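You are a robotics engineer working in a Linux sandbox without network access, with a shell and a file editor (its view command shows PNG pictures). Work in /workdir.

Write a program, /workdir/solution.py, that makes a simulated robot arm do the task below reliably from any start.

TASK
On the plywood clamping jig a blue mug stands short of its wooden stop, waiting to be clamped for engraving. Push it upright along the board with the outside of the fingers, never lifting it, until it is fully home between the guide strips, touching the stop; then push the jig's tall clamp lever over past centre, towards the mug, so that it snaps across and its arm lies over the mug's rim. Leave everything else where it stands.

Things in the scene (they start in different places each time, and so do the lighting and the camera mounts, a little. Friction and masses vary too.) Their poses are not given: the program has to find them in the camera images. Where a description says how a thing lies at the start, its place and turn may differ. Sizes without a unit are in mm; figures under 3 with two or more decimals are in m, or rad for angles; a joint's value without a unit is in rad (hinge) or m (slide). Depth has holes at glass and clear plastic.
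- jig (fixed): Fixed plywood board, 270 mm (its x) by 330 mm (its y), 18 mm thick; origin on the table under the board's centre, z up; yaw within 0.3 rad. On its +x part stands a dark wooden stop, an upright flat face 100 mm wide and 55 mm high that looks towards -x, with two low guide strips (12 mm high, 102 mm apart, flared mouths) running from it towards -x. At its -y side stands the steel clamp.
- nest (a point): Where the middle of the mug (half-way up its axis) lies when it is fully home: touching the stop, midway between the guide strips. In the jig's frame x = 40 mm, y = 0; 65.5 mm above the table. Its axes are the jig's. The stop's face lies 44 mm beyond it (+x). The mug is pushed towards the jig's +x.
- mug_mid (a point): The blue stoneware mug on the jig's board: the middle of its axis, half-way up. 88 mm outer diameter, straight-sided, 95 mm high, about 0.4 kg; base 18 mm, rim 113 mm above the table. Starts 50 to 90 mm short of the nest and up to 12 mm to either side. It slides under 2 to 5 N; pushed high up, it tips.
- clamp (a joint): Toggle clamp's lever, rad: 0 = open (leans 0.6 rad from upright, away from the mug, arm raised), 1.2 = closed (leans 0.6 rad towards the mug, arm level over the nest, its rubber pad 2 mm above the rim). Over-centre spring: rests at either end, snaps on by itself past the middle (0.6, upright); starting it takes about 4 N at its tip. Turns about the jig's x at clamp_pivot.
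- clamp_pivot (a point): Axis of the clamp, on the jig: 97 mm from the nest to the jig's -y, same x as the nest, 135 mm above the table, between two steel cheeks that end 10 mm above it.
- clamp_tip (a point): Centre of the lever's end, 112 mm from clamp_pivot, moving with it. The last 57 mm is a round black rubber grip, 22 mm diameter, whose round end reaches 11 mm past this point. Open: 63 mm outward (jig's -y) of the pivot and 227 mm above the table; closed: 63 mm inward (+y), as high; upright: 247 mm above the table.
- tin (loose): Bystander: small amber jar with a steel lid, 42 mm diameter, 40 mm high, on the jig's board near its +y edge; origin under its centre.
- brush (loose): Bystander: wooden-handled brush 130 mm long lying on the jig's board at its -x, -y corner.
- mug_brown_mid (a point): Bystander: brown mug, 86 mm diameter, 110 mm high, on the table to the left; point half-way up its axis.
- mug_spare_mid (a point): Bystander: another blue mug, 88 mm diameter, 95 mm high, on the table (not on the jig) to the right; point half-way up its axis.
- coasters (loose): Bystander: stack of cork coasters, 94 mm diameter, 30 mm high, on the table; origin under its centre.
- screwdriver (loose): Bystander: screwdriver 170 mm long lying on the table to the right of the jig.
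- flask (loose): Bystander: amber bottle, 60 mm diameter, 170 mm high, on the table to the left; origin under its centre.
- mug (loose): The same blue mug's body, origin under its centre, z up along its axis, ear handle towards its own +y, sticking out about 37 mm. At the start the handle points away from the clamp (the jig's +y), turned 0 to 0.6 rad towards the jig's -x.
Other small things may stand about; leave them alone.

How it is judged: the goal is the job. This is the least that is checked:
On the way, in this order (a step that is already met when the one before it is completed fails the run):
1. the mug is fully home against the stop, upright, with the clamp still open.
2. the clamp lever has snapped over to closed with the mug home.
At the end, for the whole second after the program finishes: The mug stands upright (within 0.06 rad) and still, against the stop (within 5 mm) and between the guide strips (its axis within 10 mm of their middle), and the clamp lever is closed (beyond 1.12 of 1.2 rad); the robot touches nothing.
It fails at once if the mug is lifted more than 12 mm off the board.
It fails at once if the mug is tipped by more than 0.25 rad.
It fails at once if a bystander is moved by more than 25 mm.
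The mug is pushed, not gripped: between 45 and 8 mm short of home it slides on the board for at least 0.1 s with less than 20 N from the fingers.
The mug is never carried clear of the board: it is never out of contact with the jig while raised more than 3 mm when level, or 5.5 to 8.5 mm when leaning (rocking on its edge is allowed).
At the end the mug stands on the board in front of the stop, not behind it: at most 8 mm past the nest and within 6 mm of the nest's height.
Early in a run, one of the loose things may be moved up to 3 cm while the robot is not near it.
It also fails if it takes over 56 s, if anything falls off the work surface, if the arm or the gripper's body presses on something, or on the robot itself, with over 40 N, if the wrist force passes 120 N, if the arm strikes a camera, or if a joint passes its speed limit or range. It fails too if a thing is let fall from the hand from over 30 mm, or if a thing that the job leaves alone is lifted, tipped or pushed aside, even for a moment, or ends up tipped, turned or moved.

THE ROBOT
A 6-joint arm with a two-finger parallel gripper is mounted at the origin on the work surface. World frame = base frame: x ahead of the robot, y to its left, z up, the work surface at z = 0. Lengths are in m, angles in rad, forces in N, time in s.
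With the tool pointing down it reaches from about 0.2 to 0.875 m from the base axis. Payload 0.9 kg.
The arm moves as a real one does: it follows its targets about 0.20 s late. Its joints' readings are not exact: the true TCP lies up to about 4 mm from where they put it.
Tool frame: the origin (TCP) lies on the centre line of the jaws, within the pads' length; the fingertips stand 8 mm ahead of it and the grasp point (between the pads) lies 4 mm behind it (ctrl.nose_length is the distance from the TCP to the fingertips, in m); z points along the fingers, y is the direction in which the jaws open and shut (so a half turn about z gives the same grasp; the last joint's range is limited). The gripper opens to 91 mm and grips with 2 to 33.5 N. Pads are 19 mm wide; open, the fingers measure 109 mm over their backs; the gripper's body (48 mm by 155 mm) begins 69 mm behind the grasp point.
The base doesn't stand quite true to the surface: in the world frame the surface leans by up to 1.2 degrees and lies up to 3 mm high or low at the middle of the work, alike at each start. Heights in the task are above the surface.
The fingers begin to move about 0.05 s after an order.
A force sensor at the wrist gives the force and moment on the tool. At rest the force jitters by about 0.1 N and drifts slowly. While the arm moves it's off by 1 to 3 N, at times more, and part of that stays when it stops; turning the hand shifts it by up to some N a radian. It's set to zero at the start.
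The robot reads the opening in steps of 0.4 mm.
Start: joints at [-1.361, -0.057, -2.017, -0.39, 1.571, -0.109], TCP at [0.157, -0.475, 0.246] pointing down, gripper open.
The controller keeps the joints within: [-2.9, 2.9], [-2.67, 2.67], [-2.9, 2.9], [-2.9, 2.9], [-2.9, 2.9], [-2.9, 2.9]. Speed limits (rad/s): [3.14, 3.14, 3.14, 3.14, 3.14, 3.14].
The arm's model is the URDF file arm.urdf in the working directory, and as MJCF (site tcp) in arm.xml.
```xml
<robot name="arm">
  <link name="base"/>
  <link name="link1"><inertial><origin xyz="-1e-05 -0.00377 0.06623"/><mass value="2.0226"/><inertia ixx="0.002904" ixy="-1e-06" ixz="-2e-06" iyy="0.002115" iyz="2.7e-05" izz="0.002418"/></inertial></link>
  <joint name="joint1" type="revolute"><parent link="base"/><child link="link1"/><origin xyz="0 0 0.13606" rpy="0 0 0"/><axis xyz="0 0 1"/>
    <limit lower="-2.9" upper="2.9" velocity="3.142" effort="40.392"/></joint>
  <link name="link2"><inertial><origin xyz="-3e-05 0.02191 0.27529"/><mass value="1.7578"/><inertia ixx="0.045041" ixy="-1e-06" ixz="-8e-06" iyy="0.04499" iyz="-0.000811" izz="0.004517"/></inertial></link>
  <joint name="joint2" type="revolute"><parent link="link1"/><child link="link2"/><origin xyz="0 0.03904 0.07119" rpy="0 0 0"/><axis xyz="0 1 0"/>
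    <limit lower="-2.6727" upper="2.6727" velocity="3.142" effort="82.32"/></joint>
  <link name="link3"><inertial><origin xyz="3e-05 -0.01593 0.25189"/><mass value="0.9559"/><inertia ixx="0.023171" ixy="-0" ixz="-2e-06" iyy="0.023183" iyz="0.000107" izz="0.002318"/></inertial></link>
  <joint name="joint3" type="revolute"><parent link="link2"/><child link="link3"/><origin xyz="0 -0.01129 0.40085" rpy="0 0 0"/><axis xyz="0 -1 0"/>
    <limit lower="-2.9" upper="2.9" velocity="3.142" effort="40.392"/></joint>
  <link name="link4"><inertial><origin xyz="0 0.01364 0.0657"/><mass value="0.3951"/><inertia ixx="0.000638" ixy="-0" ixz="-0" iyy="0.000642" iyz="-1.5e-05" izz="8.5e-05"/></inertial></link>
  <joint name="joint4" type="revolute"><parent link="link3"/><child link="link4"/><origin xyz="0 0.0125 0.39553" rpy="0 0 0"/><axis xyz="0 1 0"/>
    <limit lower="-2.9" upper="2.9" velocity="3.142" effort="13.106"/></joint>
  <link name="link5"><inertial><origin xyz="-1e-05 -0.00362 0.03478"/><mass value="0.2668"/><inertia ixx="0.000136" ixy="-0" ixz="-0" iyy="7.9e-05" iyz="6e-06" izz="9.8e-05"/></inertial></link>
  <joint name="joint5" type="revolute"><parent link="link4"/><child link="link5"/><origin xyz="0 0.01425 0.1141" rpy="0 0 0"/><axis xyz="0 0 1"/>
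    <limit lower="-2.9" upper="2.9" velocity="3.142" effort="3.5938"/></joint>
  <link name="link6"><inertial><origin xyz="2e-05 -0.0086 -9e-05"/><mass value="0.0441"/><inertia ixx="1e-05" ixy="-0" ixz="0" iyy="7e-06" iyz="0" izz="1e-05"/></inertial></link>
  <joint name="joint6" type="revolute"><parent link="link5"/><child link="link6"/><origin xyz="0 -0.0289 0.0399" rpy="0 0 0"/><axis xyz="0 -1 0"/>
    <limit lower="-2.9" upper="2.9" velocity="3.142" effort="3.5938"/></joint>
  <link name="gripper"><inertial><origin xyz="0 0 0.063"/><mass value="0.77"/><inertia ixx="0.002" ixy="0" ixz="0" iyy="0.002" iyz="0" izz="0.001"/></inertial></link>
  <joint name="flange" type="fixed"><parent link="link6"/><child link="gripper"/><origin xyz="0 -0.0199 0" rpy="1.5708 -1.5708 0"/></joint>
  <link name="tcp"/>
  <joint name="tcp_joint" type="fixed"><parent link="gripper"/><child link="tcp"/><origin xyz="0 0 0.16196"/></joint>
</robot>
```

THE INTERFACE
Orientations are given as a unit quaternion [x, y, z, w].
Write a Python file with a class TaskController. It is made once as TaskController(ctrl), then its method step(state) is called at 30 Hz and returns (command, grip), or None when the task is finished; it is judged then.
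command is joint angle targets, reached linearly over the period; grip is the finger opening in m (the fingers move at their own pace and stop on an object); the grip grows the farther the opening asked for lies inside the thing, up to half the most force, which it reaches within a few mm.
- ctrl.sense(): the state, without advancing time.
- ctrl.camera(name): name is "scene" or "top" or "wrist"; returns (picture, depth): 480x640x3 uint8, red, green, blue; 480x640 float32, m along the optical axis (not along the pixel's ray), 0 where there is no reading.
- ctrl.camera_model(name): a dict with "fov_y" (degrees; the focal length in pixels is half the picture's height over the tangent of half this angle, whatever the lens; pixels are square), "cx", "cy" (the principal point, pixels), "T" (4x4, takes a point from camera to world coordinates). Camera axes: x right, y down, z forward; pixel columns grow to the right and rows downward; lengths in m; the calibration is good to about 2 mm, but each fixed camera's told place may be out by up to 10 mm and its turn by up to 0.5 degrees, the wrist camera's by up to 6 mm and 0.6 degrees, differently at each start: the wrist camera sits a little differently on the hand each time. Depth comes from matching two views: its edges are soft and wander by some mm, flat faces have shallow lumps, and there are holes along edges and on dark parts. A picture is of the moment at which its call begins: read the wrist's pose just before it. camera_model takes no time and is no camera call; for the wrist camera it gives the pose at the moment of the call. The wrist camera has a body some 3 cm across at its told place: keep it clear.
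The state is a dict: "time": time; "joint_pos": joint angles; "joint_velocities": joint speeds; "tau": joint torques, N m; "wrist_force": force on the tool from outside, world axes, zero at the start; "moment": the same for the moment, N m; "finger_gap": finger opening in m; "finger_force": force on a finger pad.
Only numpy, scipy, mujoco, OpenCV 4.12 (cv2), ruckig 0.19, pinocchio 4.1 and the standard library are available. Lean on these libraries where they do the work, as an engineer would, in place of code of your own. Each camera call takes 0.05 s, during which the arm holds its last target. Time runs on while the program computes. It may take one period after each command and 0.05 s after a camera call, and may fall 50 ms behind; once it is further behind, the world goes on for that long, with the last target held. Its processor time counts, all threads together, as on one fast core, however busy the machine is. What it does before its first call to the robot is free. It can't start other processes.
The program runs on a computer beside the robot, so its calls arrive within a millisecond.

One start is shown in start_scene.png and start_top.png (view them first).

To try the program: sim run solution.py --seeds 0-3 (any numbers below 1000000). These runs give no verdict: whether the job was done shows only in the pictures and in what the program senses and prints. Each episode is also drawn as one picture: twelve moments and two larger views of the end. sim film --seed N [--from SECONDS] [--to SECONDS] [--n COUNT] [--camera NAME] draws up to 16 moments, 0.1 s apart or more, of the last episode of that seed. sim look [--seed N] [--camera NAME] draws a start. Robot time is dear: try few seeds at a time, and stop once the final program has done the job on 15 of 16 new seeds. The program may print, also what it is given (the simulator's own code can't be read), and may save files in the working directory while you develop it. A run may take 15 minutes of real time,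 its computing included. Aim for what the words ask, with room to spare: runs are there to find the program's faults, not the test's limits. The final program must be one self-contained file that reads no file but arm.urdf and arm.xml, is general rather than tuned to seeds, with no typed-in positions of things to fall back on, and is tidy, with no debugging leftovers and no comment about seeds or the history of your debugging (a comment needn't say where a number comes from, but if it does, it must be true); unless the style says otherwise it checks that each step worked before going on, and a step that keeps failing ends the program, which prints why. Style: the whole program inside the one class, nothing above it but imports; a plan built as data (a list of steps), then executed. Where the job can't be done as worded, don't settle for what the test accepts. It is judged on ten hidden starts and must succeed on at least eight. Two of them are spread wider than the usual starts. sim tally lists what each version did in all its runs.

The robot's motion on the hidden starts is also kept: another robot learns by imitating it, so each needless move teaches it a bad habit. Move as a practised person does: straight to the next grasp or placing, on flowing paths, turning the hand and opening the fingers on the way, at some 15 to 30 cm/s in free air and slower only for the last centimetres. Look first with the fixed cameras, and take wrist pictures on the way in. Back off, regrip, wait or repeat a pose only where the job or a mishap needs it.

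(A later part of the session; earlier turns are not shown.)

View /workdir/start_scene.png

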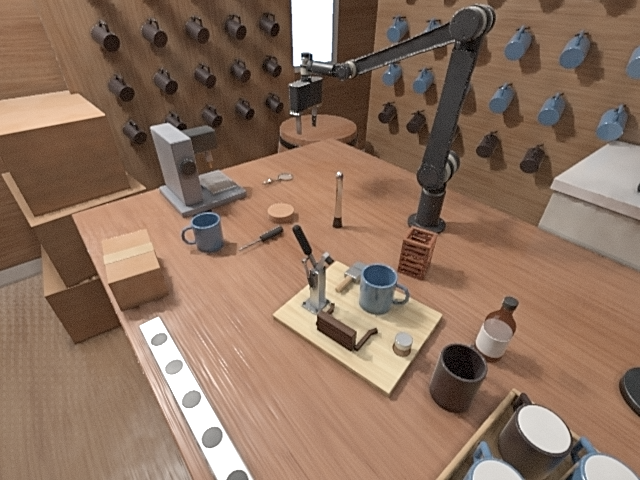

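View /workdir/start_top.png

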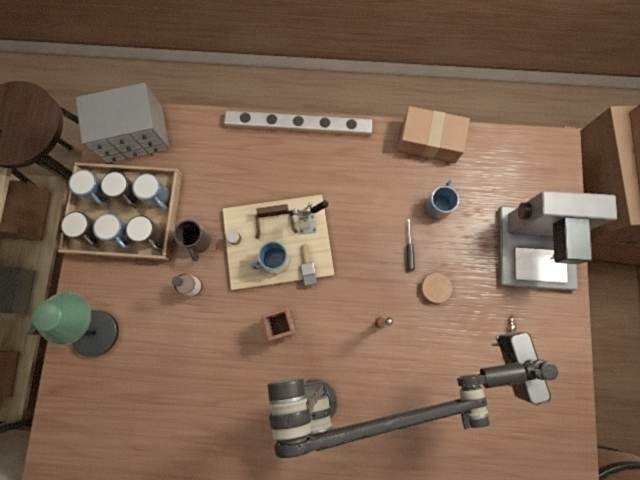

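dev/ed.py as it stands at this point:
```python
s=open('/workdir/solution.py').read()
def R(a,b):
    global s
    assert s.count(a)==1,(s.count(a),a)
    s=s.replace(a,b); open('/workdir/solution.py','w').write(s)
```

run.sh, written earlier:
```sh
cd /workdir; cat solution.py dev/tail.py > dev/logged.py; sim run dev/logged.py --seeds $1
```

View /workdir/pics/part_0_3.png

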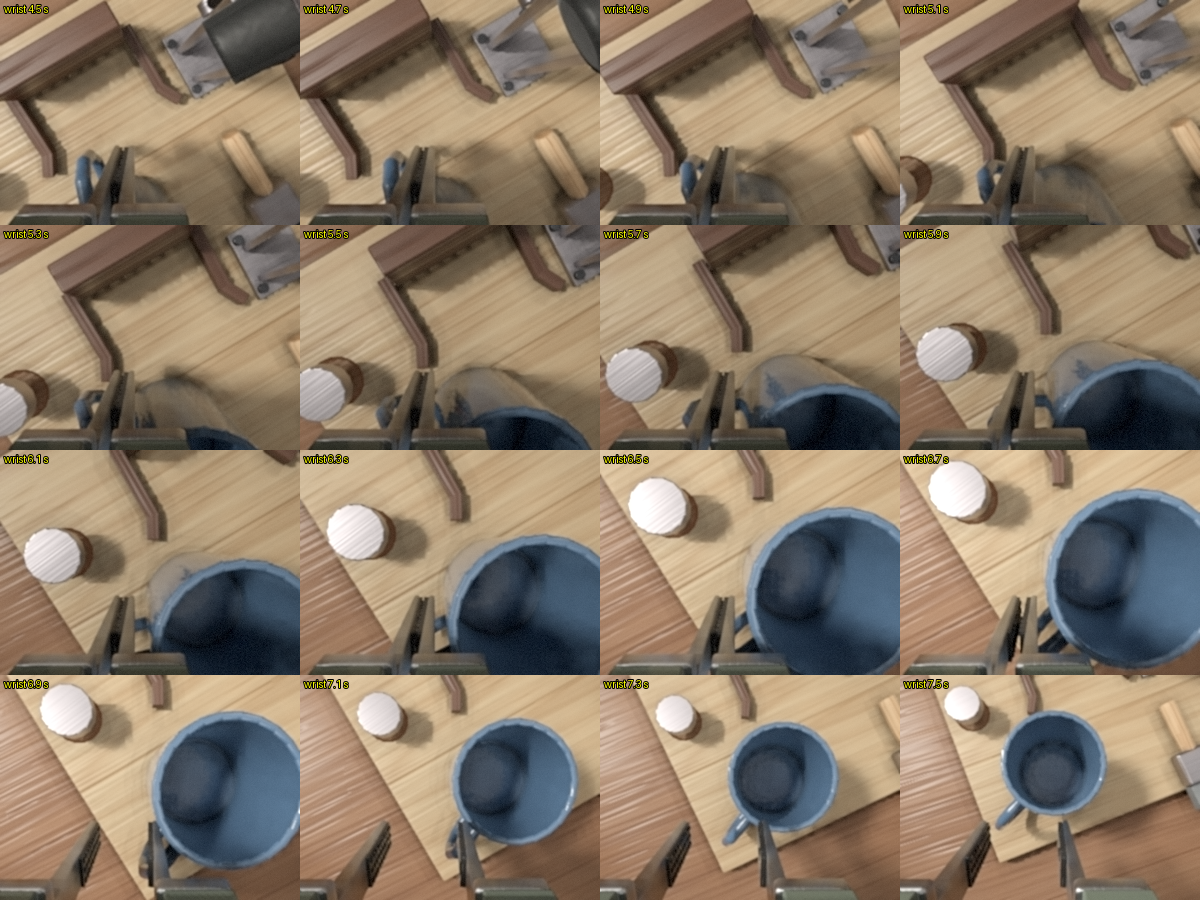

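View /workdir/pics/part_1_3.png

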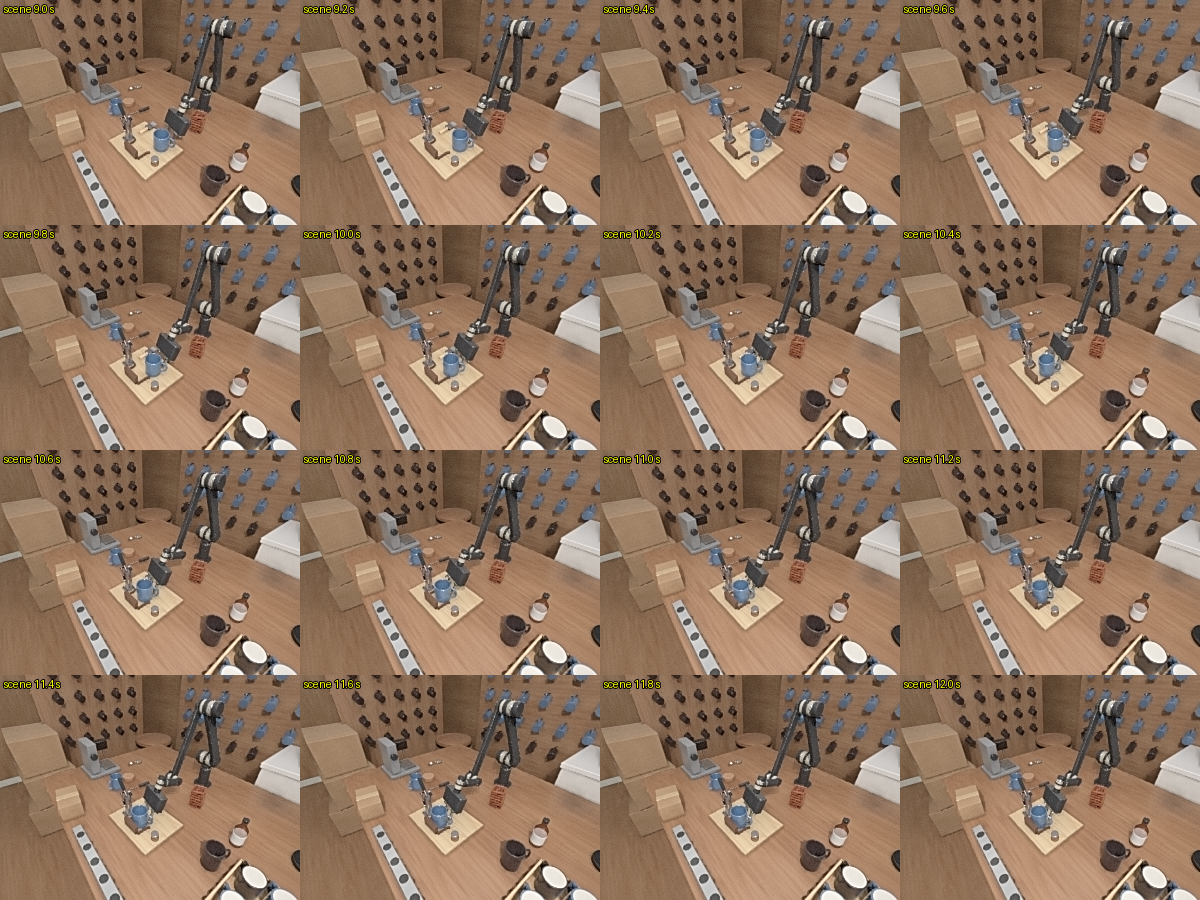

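```bash
cd /workdir; python3 - <<'E'
import sys; sys.path.insert(0,'dev')
import ed
from ed import R
s=ed.s
a=s.index('    def fly_in'); b=s.index('    # --------------------------------------------------------------- planning')
R(s[a:b],'''    def fly_in(self):
        """Crosses the bench above the clutter and takes a wrist picture on the way down."""
        start = self.stroke.poses[0]
        self.gap = self.stroke.gap
        self.glide(self.crossing(self.first_lookout(start, self.mug)), self.FREE, blend=0.08)
        view = yield from self.look_on_the_way(self.above(start))
        self.register_jig(view)
        self.find_mug(view)

    def push_home(self):
        """Turns the handle out of the way where that is needed, then slides the mug to the stop."""
        yield self.tick()
        self.stroke = self.choose_stroke()
        if self.stroke.then:
            yield from self.turn_handle()
            self.stroke = self.choose_stroke()
            if self.stroke.then:
                raise self.Fault("the handle is still in the way")
        poses = self.stroke.poses
        yield from self.descend()
        self.glide([*poses[1:-1], self.shifted(poses[-1], x=-0.004)], self.SLIDE)
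        seated = False
        if not (yield from self.follow_until(self.JAM_FORCE)):
            self.glide([self.shifted(poses[-1], x=0.016)], self.CREEP)
            seated = yield from self.follow_until(self.SEAT_FORCE)
        here = self.to_nest_pose(self.last)
        self.glide([self.shifted(here, x=-0.008)], self.SLIDE)
        self.glide([self.shifted(here, x=-0.020, z=0.115)], self.BRISK)
        self.find_mug((yield from self.look_on_the_way(self.lever_approach()[0], self.BRISK, early=0.1)))
        if not seated or abs(self.mug[0]) > 0.004 or abs(self.mug[1]) > 0.009:
            raise self.Fault(f"the mug is at {np.round(self.mug[:2] * 1000)} mm from the nest"
                             + ("" if seated else " and was not felt to seat"))

    def turn_handle(self):
        """Nudges the handle round, then hops over the mug to look at it from behind."""
        poses, push = self.stroke.poses, self.stroke.then
        yield from self.descend()
        self.glide(poses[1:], self.SLIDE * 1.3)
        yield from self.follow_until(self.JAM_FORCE)
        self.glide([self.above(self.to_nest_pose(self.last)), self.lookout(push.poses[0], push.mug, 0.26)],
                   self.BRISK, blend=0.015)
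        self.find_mug((yield from self.look_on_the_way(self.above(push.poses[0]))))
        yield self.tick()

    def close_clamp(self):
        """Goes round behind the lever and pushes its grip along its arc until it snaps over."""
        self.gap = 0.0
        self.path.clear()
        self.glide(self.lever_approach(), self.BRISK, blend=0.03)
        yield from self.follow()
        self.glide([self.lever_pose(lean) for lean in np.linspace(-self.LEVER_LEAN, 0.25, 9)], self.SLIDE * 1.4)
        yield from self.follow_until(self.JAM_FORCE)
        self.glide([self.shifted(self.to_nest_pose(self.last), x=-0.02, z=0.065)], self.NEAR)
        yield from self.settle()
        lean = self.find_lever(self.view("wrist"))
        if lean < self.LEVER_LEAN / 2:
            raise self.Fault(f"the lever leans {lean:.2f} rad, not over the mug")

    def descend(self):
        """Brings the fingers down along their own axis to the start of the stroke."""
        start = self.stroke.poses[0]
        self.gap = self.stroke.gap
        self.path.clear()
        self.glide([self.above(start), self.above(start, start[2] + 0.015)], self.NEAR, blend=0.02)
        self.glide([start], self.SLIDE * 1.3)
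        if (yield from self.follow_until(self.BUMP_FORCE)):
            self.glide([self.above(self.to_nest_pose(self.last)), self.lookout(start, self.mug, 0.3)], self.NEAR)
            yield from self.settle()
            self.find_mug(self.view("wrist"))
            raise self.Fault("the fingers met something on the way down")

    def look_on_the_way(self, onward, speed=NEAR, early=0.0):
        """Takes a wrist picture as the arm passes the end of the queued path, bound for `onward`."""
        yield from self.follow()
        self.glide([onward], speed)
        yield from self.wait(self.LAG - early)
        return self.view("wrist")

''')
R('''    SEAT_FORCE, JAM_FORCE = 9.0, 22.0
''','''    SEAT_FORCE, BUMP_FORCE, JAM_FORCE = 4.0, 8.0, 18.0
''')
R('''    PERIOD, ARM_LAG = 1 / 30, 0.2
    FREE, NEAR, SLIDE, CREEP, SPIN = 0.27, 0.16, 0.06, 0.015, 1.3
''','''    PERIOD, LAG = 1 / 30, 0.38      # the arm trails the queued path by the smoothing and its own lag
    FREE, BRISK, NEAR, SLIDE, CREEP, SPIN = 0.27, 0.2, 0.16, 0.065, 0.018, 1.3
''')
R("len(self.SMOOTHING) * self.PERIOD + self.ARM_LAG","1.5 * self.LAG")
R('''    def follow(self, until=0.0):
        """Runs the queued path until that many seconds of it are left."""
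        while len(self.path) > until / self.PERIOD:
''','''    def follow(self):
        while self.path:
''')
R('''stops where the hand is and returns True if it meets this force."""
        rest = np.array(self.state["wrist_force"])
        while self.path:
            yield self.tick()
            if np.linalg.norm(self.state["wrist_force"] - rest) > force:
''','''stops where the hand is and returns True if the force grows by this much."""
        before = np.median(self.forces, axis=0)
        while self.path:
            yield self.tick()
            if np.linalg.norm(np.array(self.forces)[-2:] - before, axis=1).min() > force:
''')
R('''        self.state = state
''','''        self.state = state
        self.forces.append(np.array(state["wrist_force"]))
''')
R('''        self.camera_shift = np.zeros(3)
        self.state''','''        self.camera_shift = np.zeros(3)
        self.forces = deque(maxlen=7)
        self.state''')
R(", slack_force=0","")
R("self.lookout(push.poses[0], push.mug, 0.25)","self.lookout(push.poses[0], push.mug, 0.26)")
R("[self.lookout(poses[0], mugs[0], 0.33), self","[self.first_lookout(poses[0], mugs[0]), self")
R('''    def lookout(self''','''    def lever_approach(self):
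        """Poses that lead past the near side of the clamp and round behind the grip."""
        behind = self.shifted(self.lever_pose(-self.LEVER_LEAN), y=-0.020)
        return [self.shifted(behind, x=-0.055, y=0.035), self.shifted(behind, x=-0.030, y=-0.008), behind]

    def lookout(self''')
R('''    def crossing(self''','''    def first_lookout(self, start, mug):
        """A high lookout, as nearly above the stroke's start as keeps the whole mug in the picture."""
        lookout = self.lookout(start, mug, 0.33)
        aside = self.above(start, lookout[2]) - lookout
        return lookout + aside * min(1, 0.035 / np.linalg.norm(aside))

    def crossing(self''')
R('''        local = (obstacles[:, :3] - poses[:, None, :3]) @ self.hand_axes(poses)
''','''        axes = self.hand_axes(poses)
        local = (obstacles[:, :3] - poses[:, None, :3]) @ axes
        wrist = poses[:, :3] - self.WRIST_REACH * axes[..., 2]
        sideways = np.cross([0, 0, 1], wrist - self.to_nest(np.zeros(3)))
        link = np.cross(axes[..., 2], sideways)
        link_axes = np.stack([link, sideways, np.cross(link, sideways)], axis=-1)
        by_link = (obstacles[:, :3] - wrist[:, None]) @ (link_axes / np.linalg.norm(link_axes, axis=1, keepdims=True))
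''')
R('''                 (local, self.camera_mount[:3, 3], (0.020, 0.020, 0.020))]''','''                 (by_link, (-0.075, 0, 0), (0.110, 0.060, 0.030)),                  # link behind the wrist
                 (local, self.camera_mount[:3, 3], (0.024, 0.024, 0.024))]          # camera''')
R('''    # The hand, as half sizes.
    FINGER_WIDTH, FINGER_THICKNESS = 0.009, 0.0035
''','''    # The hand: a finger's half sizes, and the way from the fingertips to the wrist's centre.
    FINGER_WIDTH, FINGER_THICKNESS, WRIST_REACH = 0.009, 0.0035, 0.219
''')
R("CLAMP_AREA = (-0.038, 0.045, -0.200, -0.045)","CLAMP_AREA = (-0.038, 0.120, -0.220, -0.045)\n    WORK_AREA = (-0.450, 0.110, -0.260, 0.260)")
s=ed.s
a=s.index('        others = points[usable & view.solid'); b=s.index('    def find_lever')
R(s[a:b],'''        self.note_clutter(view, points, usable)

    def note_clutter(self, view, points, usable):
        """Adds the tops of the things around, other than the jig, the mug and the hand, to the obstacles."""
        beyond_hand = np.linalg.norm(view.points - view.pose[:3, 3], axis=1) > 0.2
        others = points[usable & view.solid & beyond_hand & (points[:, 2] > 0.007 + view.sag / 5)
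                        & (points[:, 2] < 0.22) & (self.rectangle_distance(points, self.WORK_AREA) < 0)
                        & (self.rectangle_distance(points, self.NEST_AREA) > 0)]
        local = (others[:, :2] - self.mug[:2]) @ self.direction(self.mug[2] + np.array([0, np.pi / 2])).T
        others = others[(np.linalg.norm(local, axis=1) > self.MUG_RADIUS + 0.006 + view.sag)
                        & (self.rectangle_distance(local, (0, 0.09, -0.014, 0.014)) > view.sag / 2)]
        others = others[cKDTree(others).query(others, k=[6])[0][:, 0] < 0.004 + view.sag / 4]
        clearance = np.where(self.rectangle_distance(others, self.BOARD) < 0.04, 0.012 + view.sag / 5, 0.025)
        others = np.vstack([self.loose, np.c_[others, clearance]])
        others = others[np.argsort(-others[:, 2])]
        self.loose = others[np.unique(np.round(others[:, :2] / 0.008) @ [1000, 1], return_index=True)[1]]

''')
R("        self.mug = np.r_[centre, np.arctan2(*offsets[on_handle].mean(axis=0)[::-1])]\n\n","        self.mug = np.r_[centre, np.arctan2(*offsets[on_handle].mean(axis=0)[::-1])]\n")
E
python3 dev/off.py | cut -c1-220; sh dev/run.sh 3; python3 dev/rep.py $(ls -t dev/r_*|head -1)
```

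View /workdir/dev/d.png

```text
0 0.29 0.030 [0.652 0.06  0.015] 0.27 [-109.   64.   -6.] 74 turn att [-1.571 -0.141 -0.141] gap 0.0 lack 0.6 cost 3.46 -> [-134.29    35.657  -77.928] push att [-0.163 -0.345  0.057] gap 0.034 lack 0.0 cost 0.15
1 0.25 0.002 [0.561 0.016 0.026] -0.32 [-78.   4.  93.] 86 push att [-0.051 -0.35   0.018] gap 0.034 lack 0.0 cost 0.04
2 0.45 0.204 [0.614 0.038 0.027] 0.05 [-91.  31. -12.] 70 turn att [-1.571 -0.141  0.141] gap 0.0 lack 0.0 cost 4.05 -> [-116.544   68.681   80.22 ] push att [-0.35  -0.329  0.12 ] gap 0.044 lack 0.0 cost 0.50
3 0.24 0.002 [0.617 0.081 0.03 ] -0.27 [-104.   28.  -83.] 89 push att [-0.144 -0.346  0.05 ] gap 0.034 lack 0.0 cost 0.17
4 0.53 0.300 [0.684 0.024 0.018] -0.14 [-90.  33.  35.] 69 turn att [ 0.524 -0.141  0.141] gap 0.0 lack 10.7 cost 18.62 -> [-129.651   43.471  114.6  ] push att [-0.181 -0.344  0.063] gap 0.034 lack 0.0 cost 0.22
5 0.22 0.004 [ 0.678 -0.038  0.01 ] -0.27 [-56.   3. 132.] 66 push att [ 0.048 -0.35  -0.017] gap 0.034 lack 0.1 cost 0.14
6 0.39 0.168 [0.496 0.098 0.02 ] -0.07 [-97.  31. -14.] 80 turn att [-1.571  0.     0.   ] gap 0.0 lack 0.0 cost 3.96 -> [-123.09    70.184   80.22 ] push att [-0.336 -0.33   0.116] gap 0.044 lack 0.0 cost 0.46
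7 0.26 0.001 [0.624 0.138 0.013] -0.17 [-96.  33. 170.] 86 push att [-0.195 -0.343  0.068] gap 0.034 lack 0.0 cost 0.25
8 0.34 0.154 [0.642 0.243 0.025] 0.17 [-96.  27. -32.] 105 turn att [-1.571  0.     0.2  ] gap 0.0 lack 2.3 cost 4.31 -> [-138.424   15.022 -117.465] push att [-0.072 -0.349  0.025] gap 0.034 lack 0.0 cost 0.06
9 0.30 0.078 [0.649 0.04  0.022] 0.16 [-98.   4.  14.] 71 turn att [-1.571 -0.141  0.141] gap 0.0 lack 1.0 cost 4.00 -> [-142.562   25.41   114.6  ] push att [-0.116 -0.348  0.041] gap 0.034 lack 0.0 cost 0.10
10 0.22 0.002 [0.529 0.027 0.016] -0.29 [-79.  11.  95.] 77 push att [-0.127 -0.347  0.044] gap 0.034 lack 0.0 cost 0.11
11 0.27 0.002 [ 0.578 -0.093  0.015] -0.23 [ -99.   31. -100.] 76 push att [-0.166 -0.345  0.058] gap 0.034 lack 0.0 cost 0.20
[0.613 0.038 0.027] [-0.09   0.031 -0.196] [-0.  0.  0.]
[613.452  45.09   17.8  ] 0.05174231617412433 [-93.167  32.418 -12.121] 100 0.005800136999999594 0.023776619999999582 0.014793106000000833
[613.028  45.056  17.805] 0.049818577198137294 [-92.374  32.246 -11.998] 108 0.0056094579999994565 0.02024754000000062 0.017186682000000175
[615.009  47.151  19.347] 0.04818299606172945 [-92.708  31.333 -11.18 ] 108 0.005545050999999468 0.02286491500000043 0.012096387999999791
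seed 3: ran (17.96 s, 0.19 s of it while the program computed)
  peaks (forces smoothed over 0.04 s; joint_speed as a share of its limit): {'wrist_N': 15.87, 'joint_speed': 0.45}
  printed:
    0.00 mug [-90.2  30.6 -11.4] nest [0.614 0.038 0.027] 76
        turn att [-1.571 -0.141  0.141] gap 0.0 lack 0.0 cost 4.04 -> [-116.   68.   80.] 0.195s
    3.12 mug [-93.1  32.6 -11.9] nest [0.615 0.044 0.019] 101
        turn att [-1.571 -0.141  0.141] gap 0.0 lack 0.0 cost 3.77 -> [-119.   71.   80.] 0.097s
    7.84 mug [-93.9  67.6 101.7] nest [0.615 0.044 0.019] 116
        push att [-0.427 -0.319  0.145] gap 0.044 lack 0.8 cost 0.87 0.004s
    12.66 mug [-0.3  0.9 98.5] nest [0.615 0.044 0.019] 117
    lever 0.5221585238847799
    done: the mug is home and the clamp is closed
    /workdir/dev/r_615_44_15091.pkl
seed 3 drawn, picture: /workdir/pics/film_15_3.png
1 run
```

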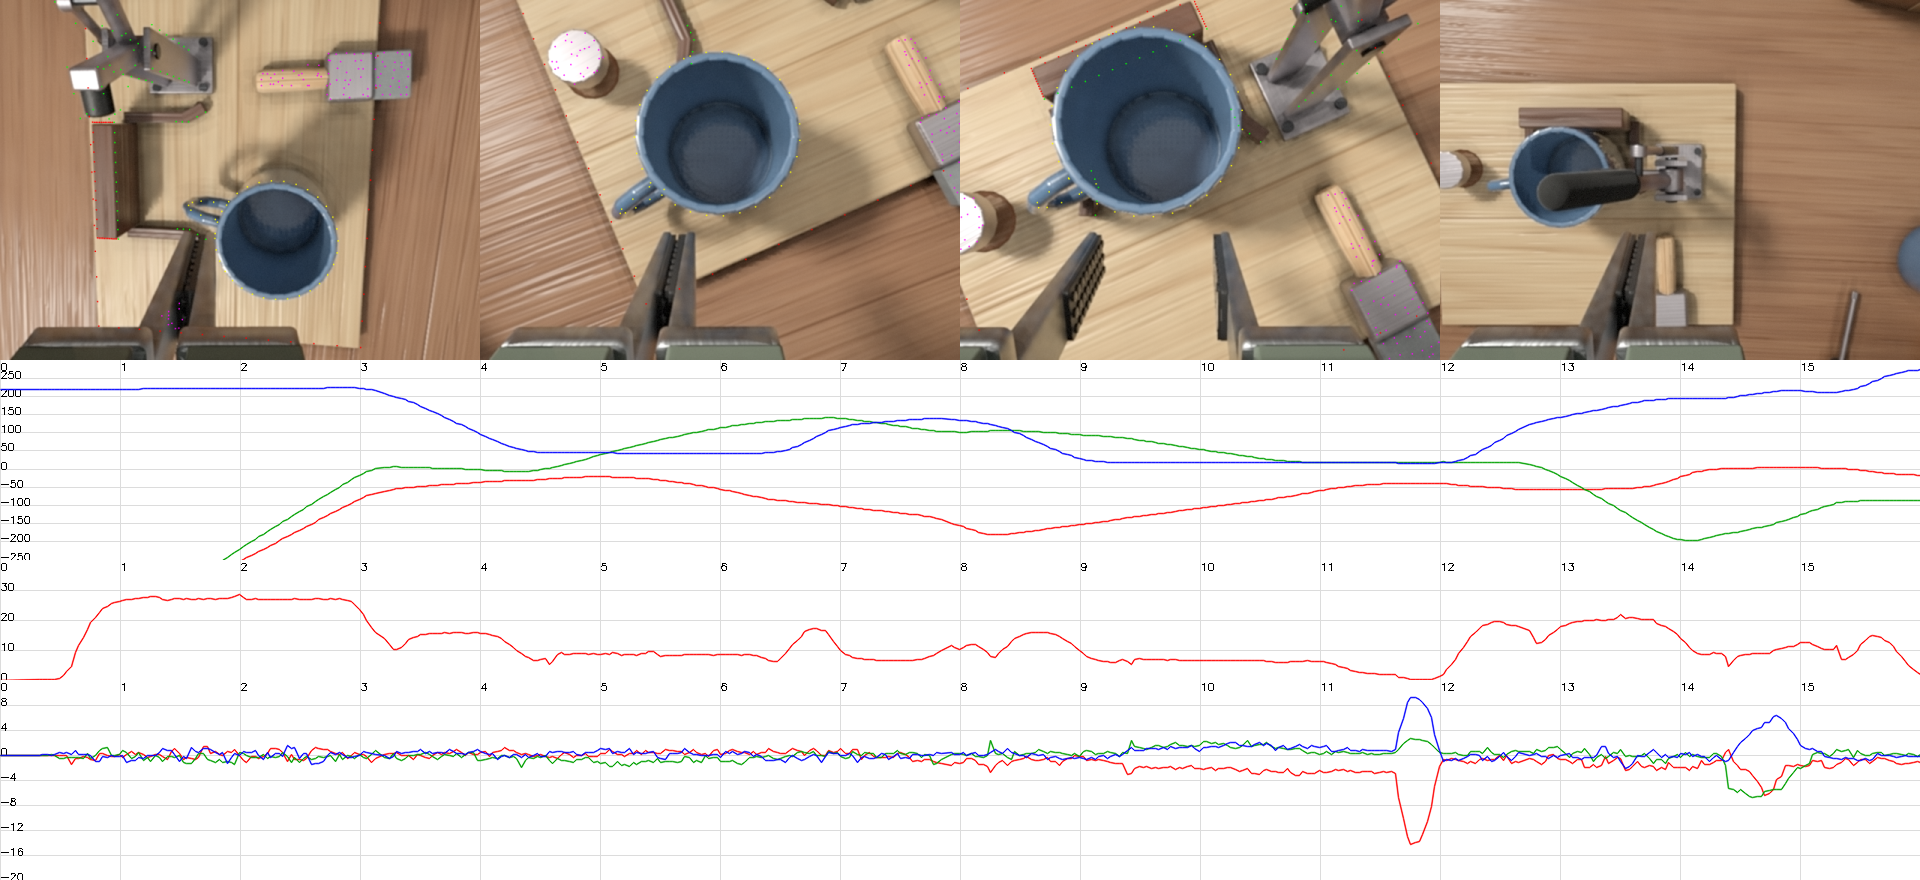

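```bash
cd /workdir; python3 - <<'E'
import sys; sys.path.insert(0,'dev')
from ed import R
R("TURN_PIVOT = 0.032","TURN_PIVOT = 0.019")
R("0.065, 0.018, 1.3","0.065, 0.014, 1.6")
R("SEAT_FORCE, BUMP_FORCE, JAM_FORCE = 4.0","SEAT_FORCE, BUMP_FORCE, JAM_FORCE = 3.5")
R('''against the outer side of the grip's end."""
        tip = self.lever_end(lean) + [0.003, -self.GRIP_RADIUS - 2 * self.FINGER_THICKNESS, -0.016]''','''against the grip's round end, which rolls along them."""
        overlap = 0.022 - self.GRIP_RADIUS * (lean + self.LEVER_LEAN)
        tip = self.lever_end(lean) + [0.003, -self.GRIP_RADIUS - 2 * self.FINGER_THICKNESS, -overlap]''')
R("effort = sum(0.3 * abs(yaw - pose[3]) + np.linalg.norm(lean - pose[4:]) for pose in (now, after))","effort = sum(weight * (0.6 * abs(yaw - pose[3]) + np.linalg.norm(lean - pose[4:]))\n                             for weight, pose in ((0.5, now), (1.0, after)))")
E
python3 dev/off.py | cut -c1-220|grep turn; sh dev/run.sh 0-2;  sh dev/run.sh 4; python3 dev/rep.py $(ls -tr dev/r_*|tail -4|head -2); cp dev/d.png dev/d1.png;  python3 dev/rep.py $(ls -tr dev/r_*|tail -2)
```

View /workdir/dev/d1.png

View /workdir/dev/d.png

```text
0 0.33 0.086 [0.652 0.06  0.015] 0.27 [-109.   64.   -6.] 74 turn att [-1.571  0.     0.   ] gap 0.0 lack 0.0 cost 3.70 -> [-124.08    47.022  -77.928] push att [-0.196 -0.343  0.068] gap 0.034 lack 0.0 cost 0.25
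2 0.37 0.169 [0.614 0.038 0.027] 0.05 [-91.  31. -12.] 70 turn att [-1.571 -0.141  0.141] gap 0.0 lack 0.0 cost 4.26 -> [-106.023   53.237   80.22 ] push att [-0.322 -0.332  0.111] gap 0.044 lack 0.0 cost 0.43
4 0.39 0.186 [0.684 0.024 0.018] -0.14 [-90.  33.  35.] 69 turn att [-0.524  0.     0.   ] gap 0.0 lack 3.2 cost 5.12 -> [-102.457   40.554   80.22 ] push att [-0.217 -0.342  0.075] gap 0.034 lack 3.2 cost 1.45
6 0.33 0.129 [0.496 0.098 0.02 ] -0.07 [-97.  31. -14.] 80 turn att [ 0.    -0.141  0.141] gap 0.0 lack 0.0 cost 3.97 -> [-112.69    54.212   80.22 ] push att [-0.305 -0.334  0.105] gap 0.044 lack 0.0 cost 0.39
8 0.36 0.139 [0.642 0.243 0.025] 0.17 [-96.  27. -32.] 105 turn att [1.571 0.283 0.283] gap 0.0 lack 0.2 cost 4.88 -> [-108.628   18.016  -77.928] push att [-0.107 -0.348  0.037] gap 0.034 lack 0.0 cost 0.09
9 0.38 0.190 [0.649 0.04  0.022] 0.16 [-98.   4.  14.] 71 turn att [-1.571 -0.141  0.141] gap 0.0 lack 0.0 cost 3.61 -> [-113.388   18.122   80.22 ] push att [-0.114 -0.348  0.04 ] gap 0.034 lack 0.0 cost 0.09
seed 0: ran (12.67 s, 0.08 s of it while the program computed)
  peaks (forces smoothed over 0.04 s; joint_speed as a share of its limit): {'wrist_N': 15.56, 'joint_speed': 0.29}
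  printed:
    0.00 mug [-77.6   5.5  93.1] nest [0.56  0.015 0.026] 86
        push att [-0.064 -0.349  0.023] gap 0.034 lack 0.0 cost 0.05 0.000s
    2.88 mug [-79.7   6.7  95.8] nest [0.559 0.018 0.017] 116
        push att [-0.075 -0.349  0.026] gap 0.034 lack 0.0 cost 0.06 0.000s
    7.43 mug [ 2.   1.7 98.9] nest [0.559 0.018 0.017] 119
    lever 0.5081430801202449
    done: the mug is home and the clamp is closed
    /workdir/dev/r_559_18_15158.pkl
seed 1: ran (17.46 s, 0.12 s of it while the program computed)
  peaks (forces smoothed over 0.04 s; joint_speed as a share of its limit): {'wrist_N': 14.24, 'joint_speed': 0.45}
  printed:
    0.00 mug [-108.3   64.1   -6.7] nest [0.652 0.06  0.016] 79
        turn att [-1.571  0.     0.   ] gap 0.0 lack 0.0 cost 3.69 -> [-123.   48.  -78.] 0.076s
    3.29 mug [-109.6   64.9   -6.9] nest [0.658 0.046 0.018] 81
        turn att [-1.571  0.     0.   ] gap 0.0 lack 0.0 cost 3.67 -> [-125.   49.  -78.] 0.060s
    7.24 mug [-116.6   42.8  -80.9] nest [0.658 0.046 0.018] 103
        push att [-0.191 -0.344  0.066] gap 0.034 lack 0.0 cost 0.24 0.002s
    12.19 mug [  -0.1    0.6 -172.4] nest [0.658 0.046 0.018] 105
    lever 0.5175205287056346
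    done: the mug is home and the clamp is closed
    /workdir/dev/r_658_46_15164.pkl
seed 2: ran (13.36 s, 0.11 s of it while the program computed)
  peaks (forces smoothed over 0.04 s; joint_speed as a share of its limit): {'wrist_N': 15.57, 'joint_speed': 0.28}
  printed:
    0.00 mug [-103.7   27.8  -83.1] nest [0.617 0.081 0.03 ] 85
        push att [-0.141 -0.347  0.049] gap 0.034 lack 0.0 cost 0.16 0.004s
    3.27 mug [-107.4   30.8  -84.9] nest [0.614 0.076 0.017] 116
        push att [-0.151 -0.346  0.053] gap 0.034 lack 0.0 cost 0.18 0.002s
    8.09 mug [ -1.    1.6 150.8] nest [0.614 0.076 0.017] 121
    lever 0.5236434570025373
    done: the mug is home and the clamp is closed
    /workdir/dev/r_614_76_15161.pkl
seed 0 drawn, picture: /workdir/pics/film_18_0.png
seed 1 drawn, picture: /workdir/pics/film_18_1.png
seed 2 drawn, picture: /workdir/pics/film_18_2.png
3 run
seed 4: ran (12.11 s, 0.09 s of it while the program computed)
  peaks (forces smoothed over 0.04 s; joint_speed as a share of its limit): {'wrist_N': 16.8, 'joint_speed': 0.21}
  printed:
    0.00 mug [-56.5   1.8 132.3] nest [ 0.678 -0.037  0.01 ] 66
        push att [-0.021 -0.35   0.007] gap 0.034 lack 0.6 cost 0.10 0.004s
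    2.92 mug [-60.1   1.2 131.1] nest [ 0.685 -0.038  0.011] 100
        push att [-0.02  -0.35   0.007] gap 0.034 lack 0.0 cost 0.02 0.003s
    6.88 mug [  0.5   0.6 133.1] nest [ 0.685 -0.038  0.011] 103
    lever 0.5063255099678637
    done: the mug is home and the clamp is closed
    /workdir/dev/r_685_-38_15188.pkl
seed 4 drawn, picture: /workdir/pics/film_19_4.png
1 run
```

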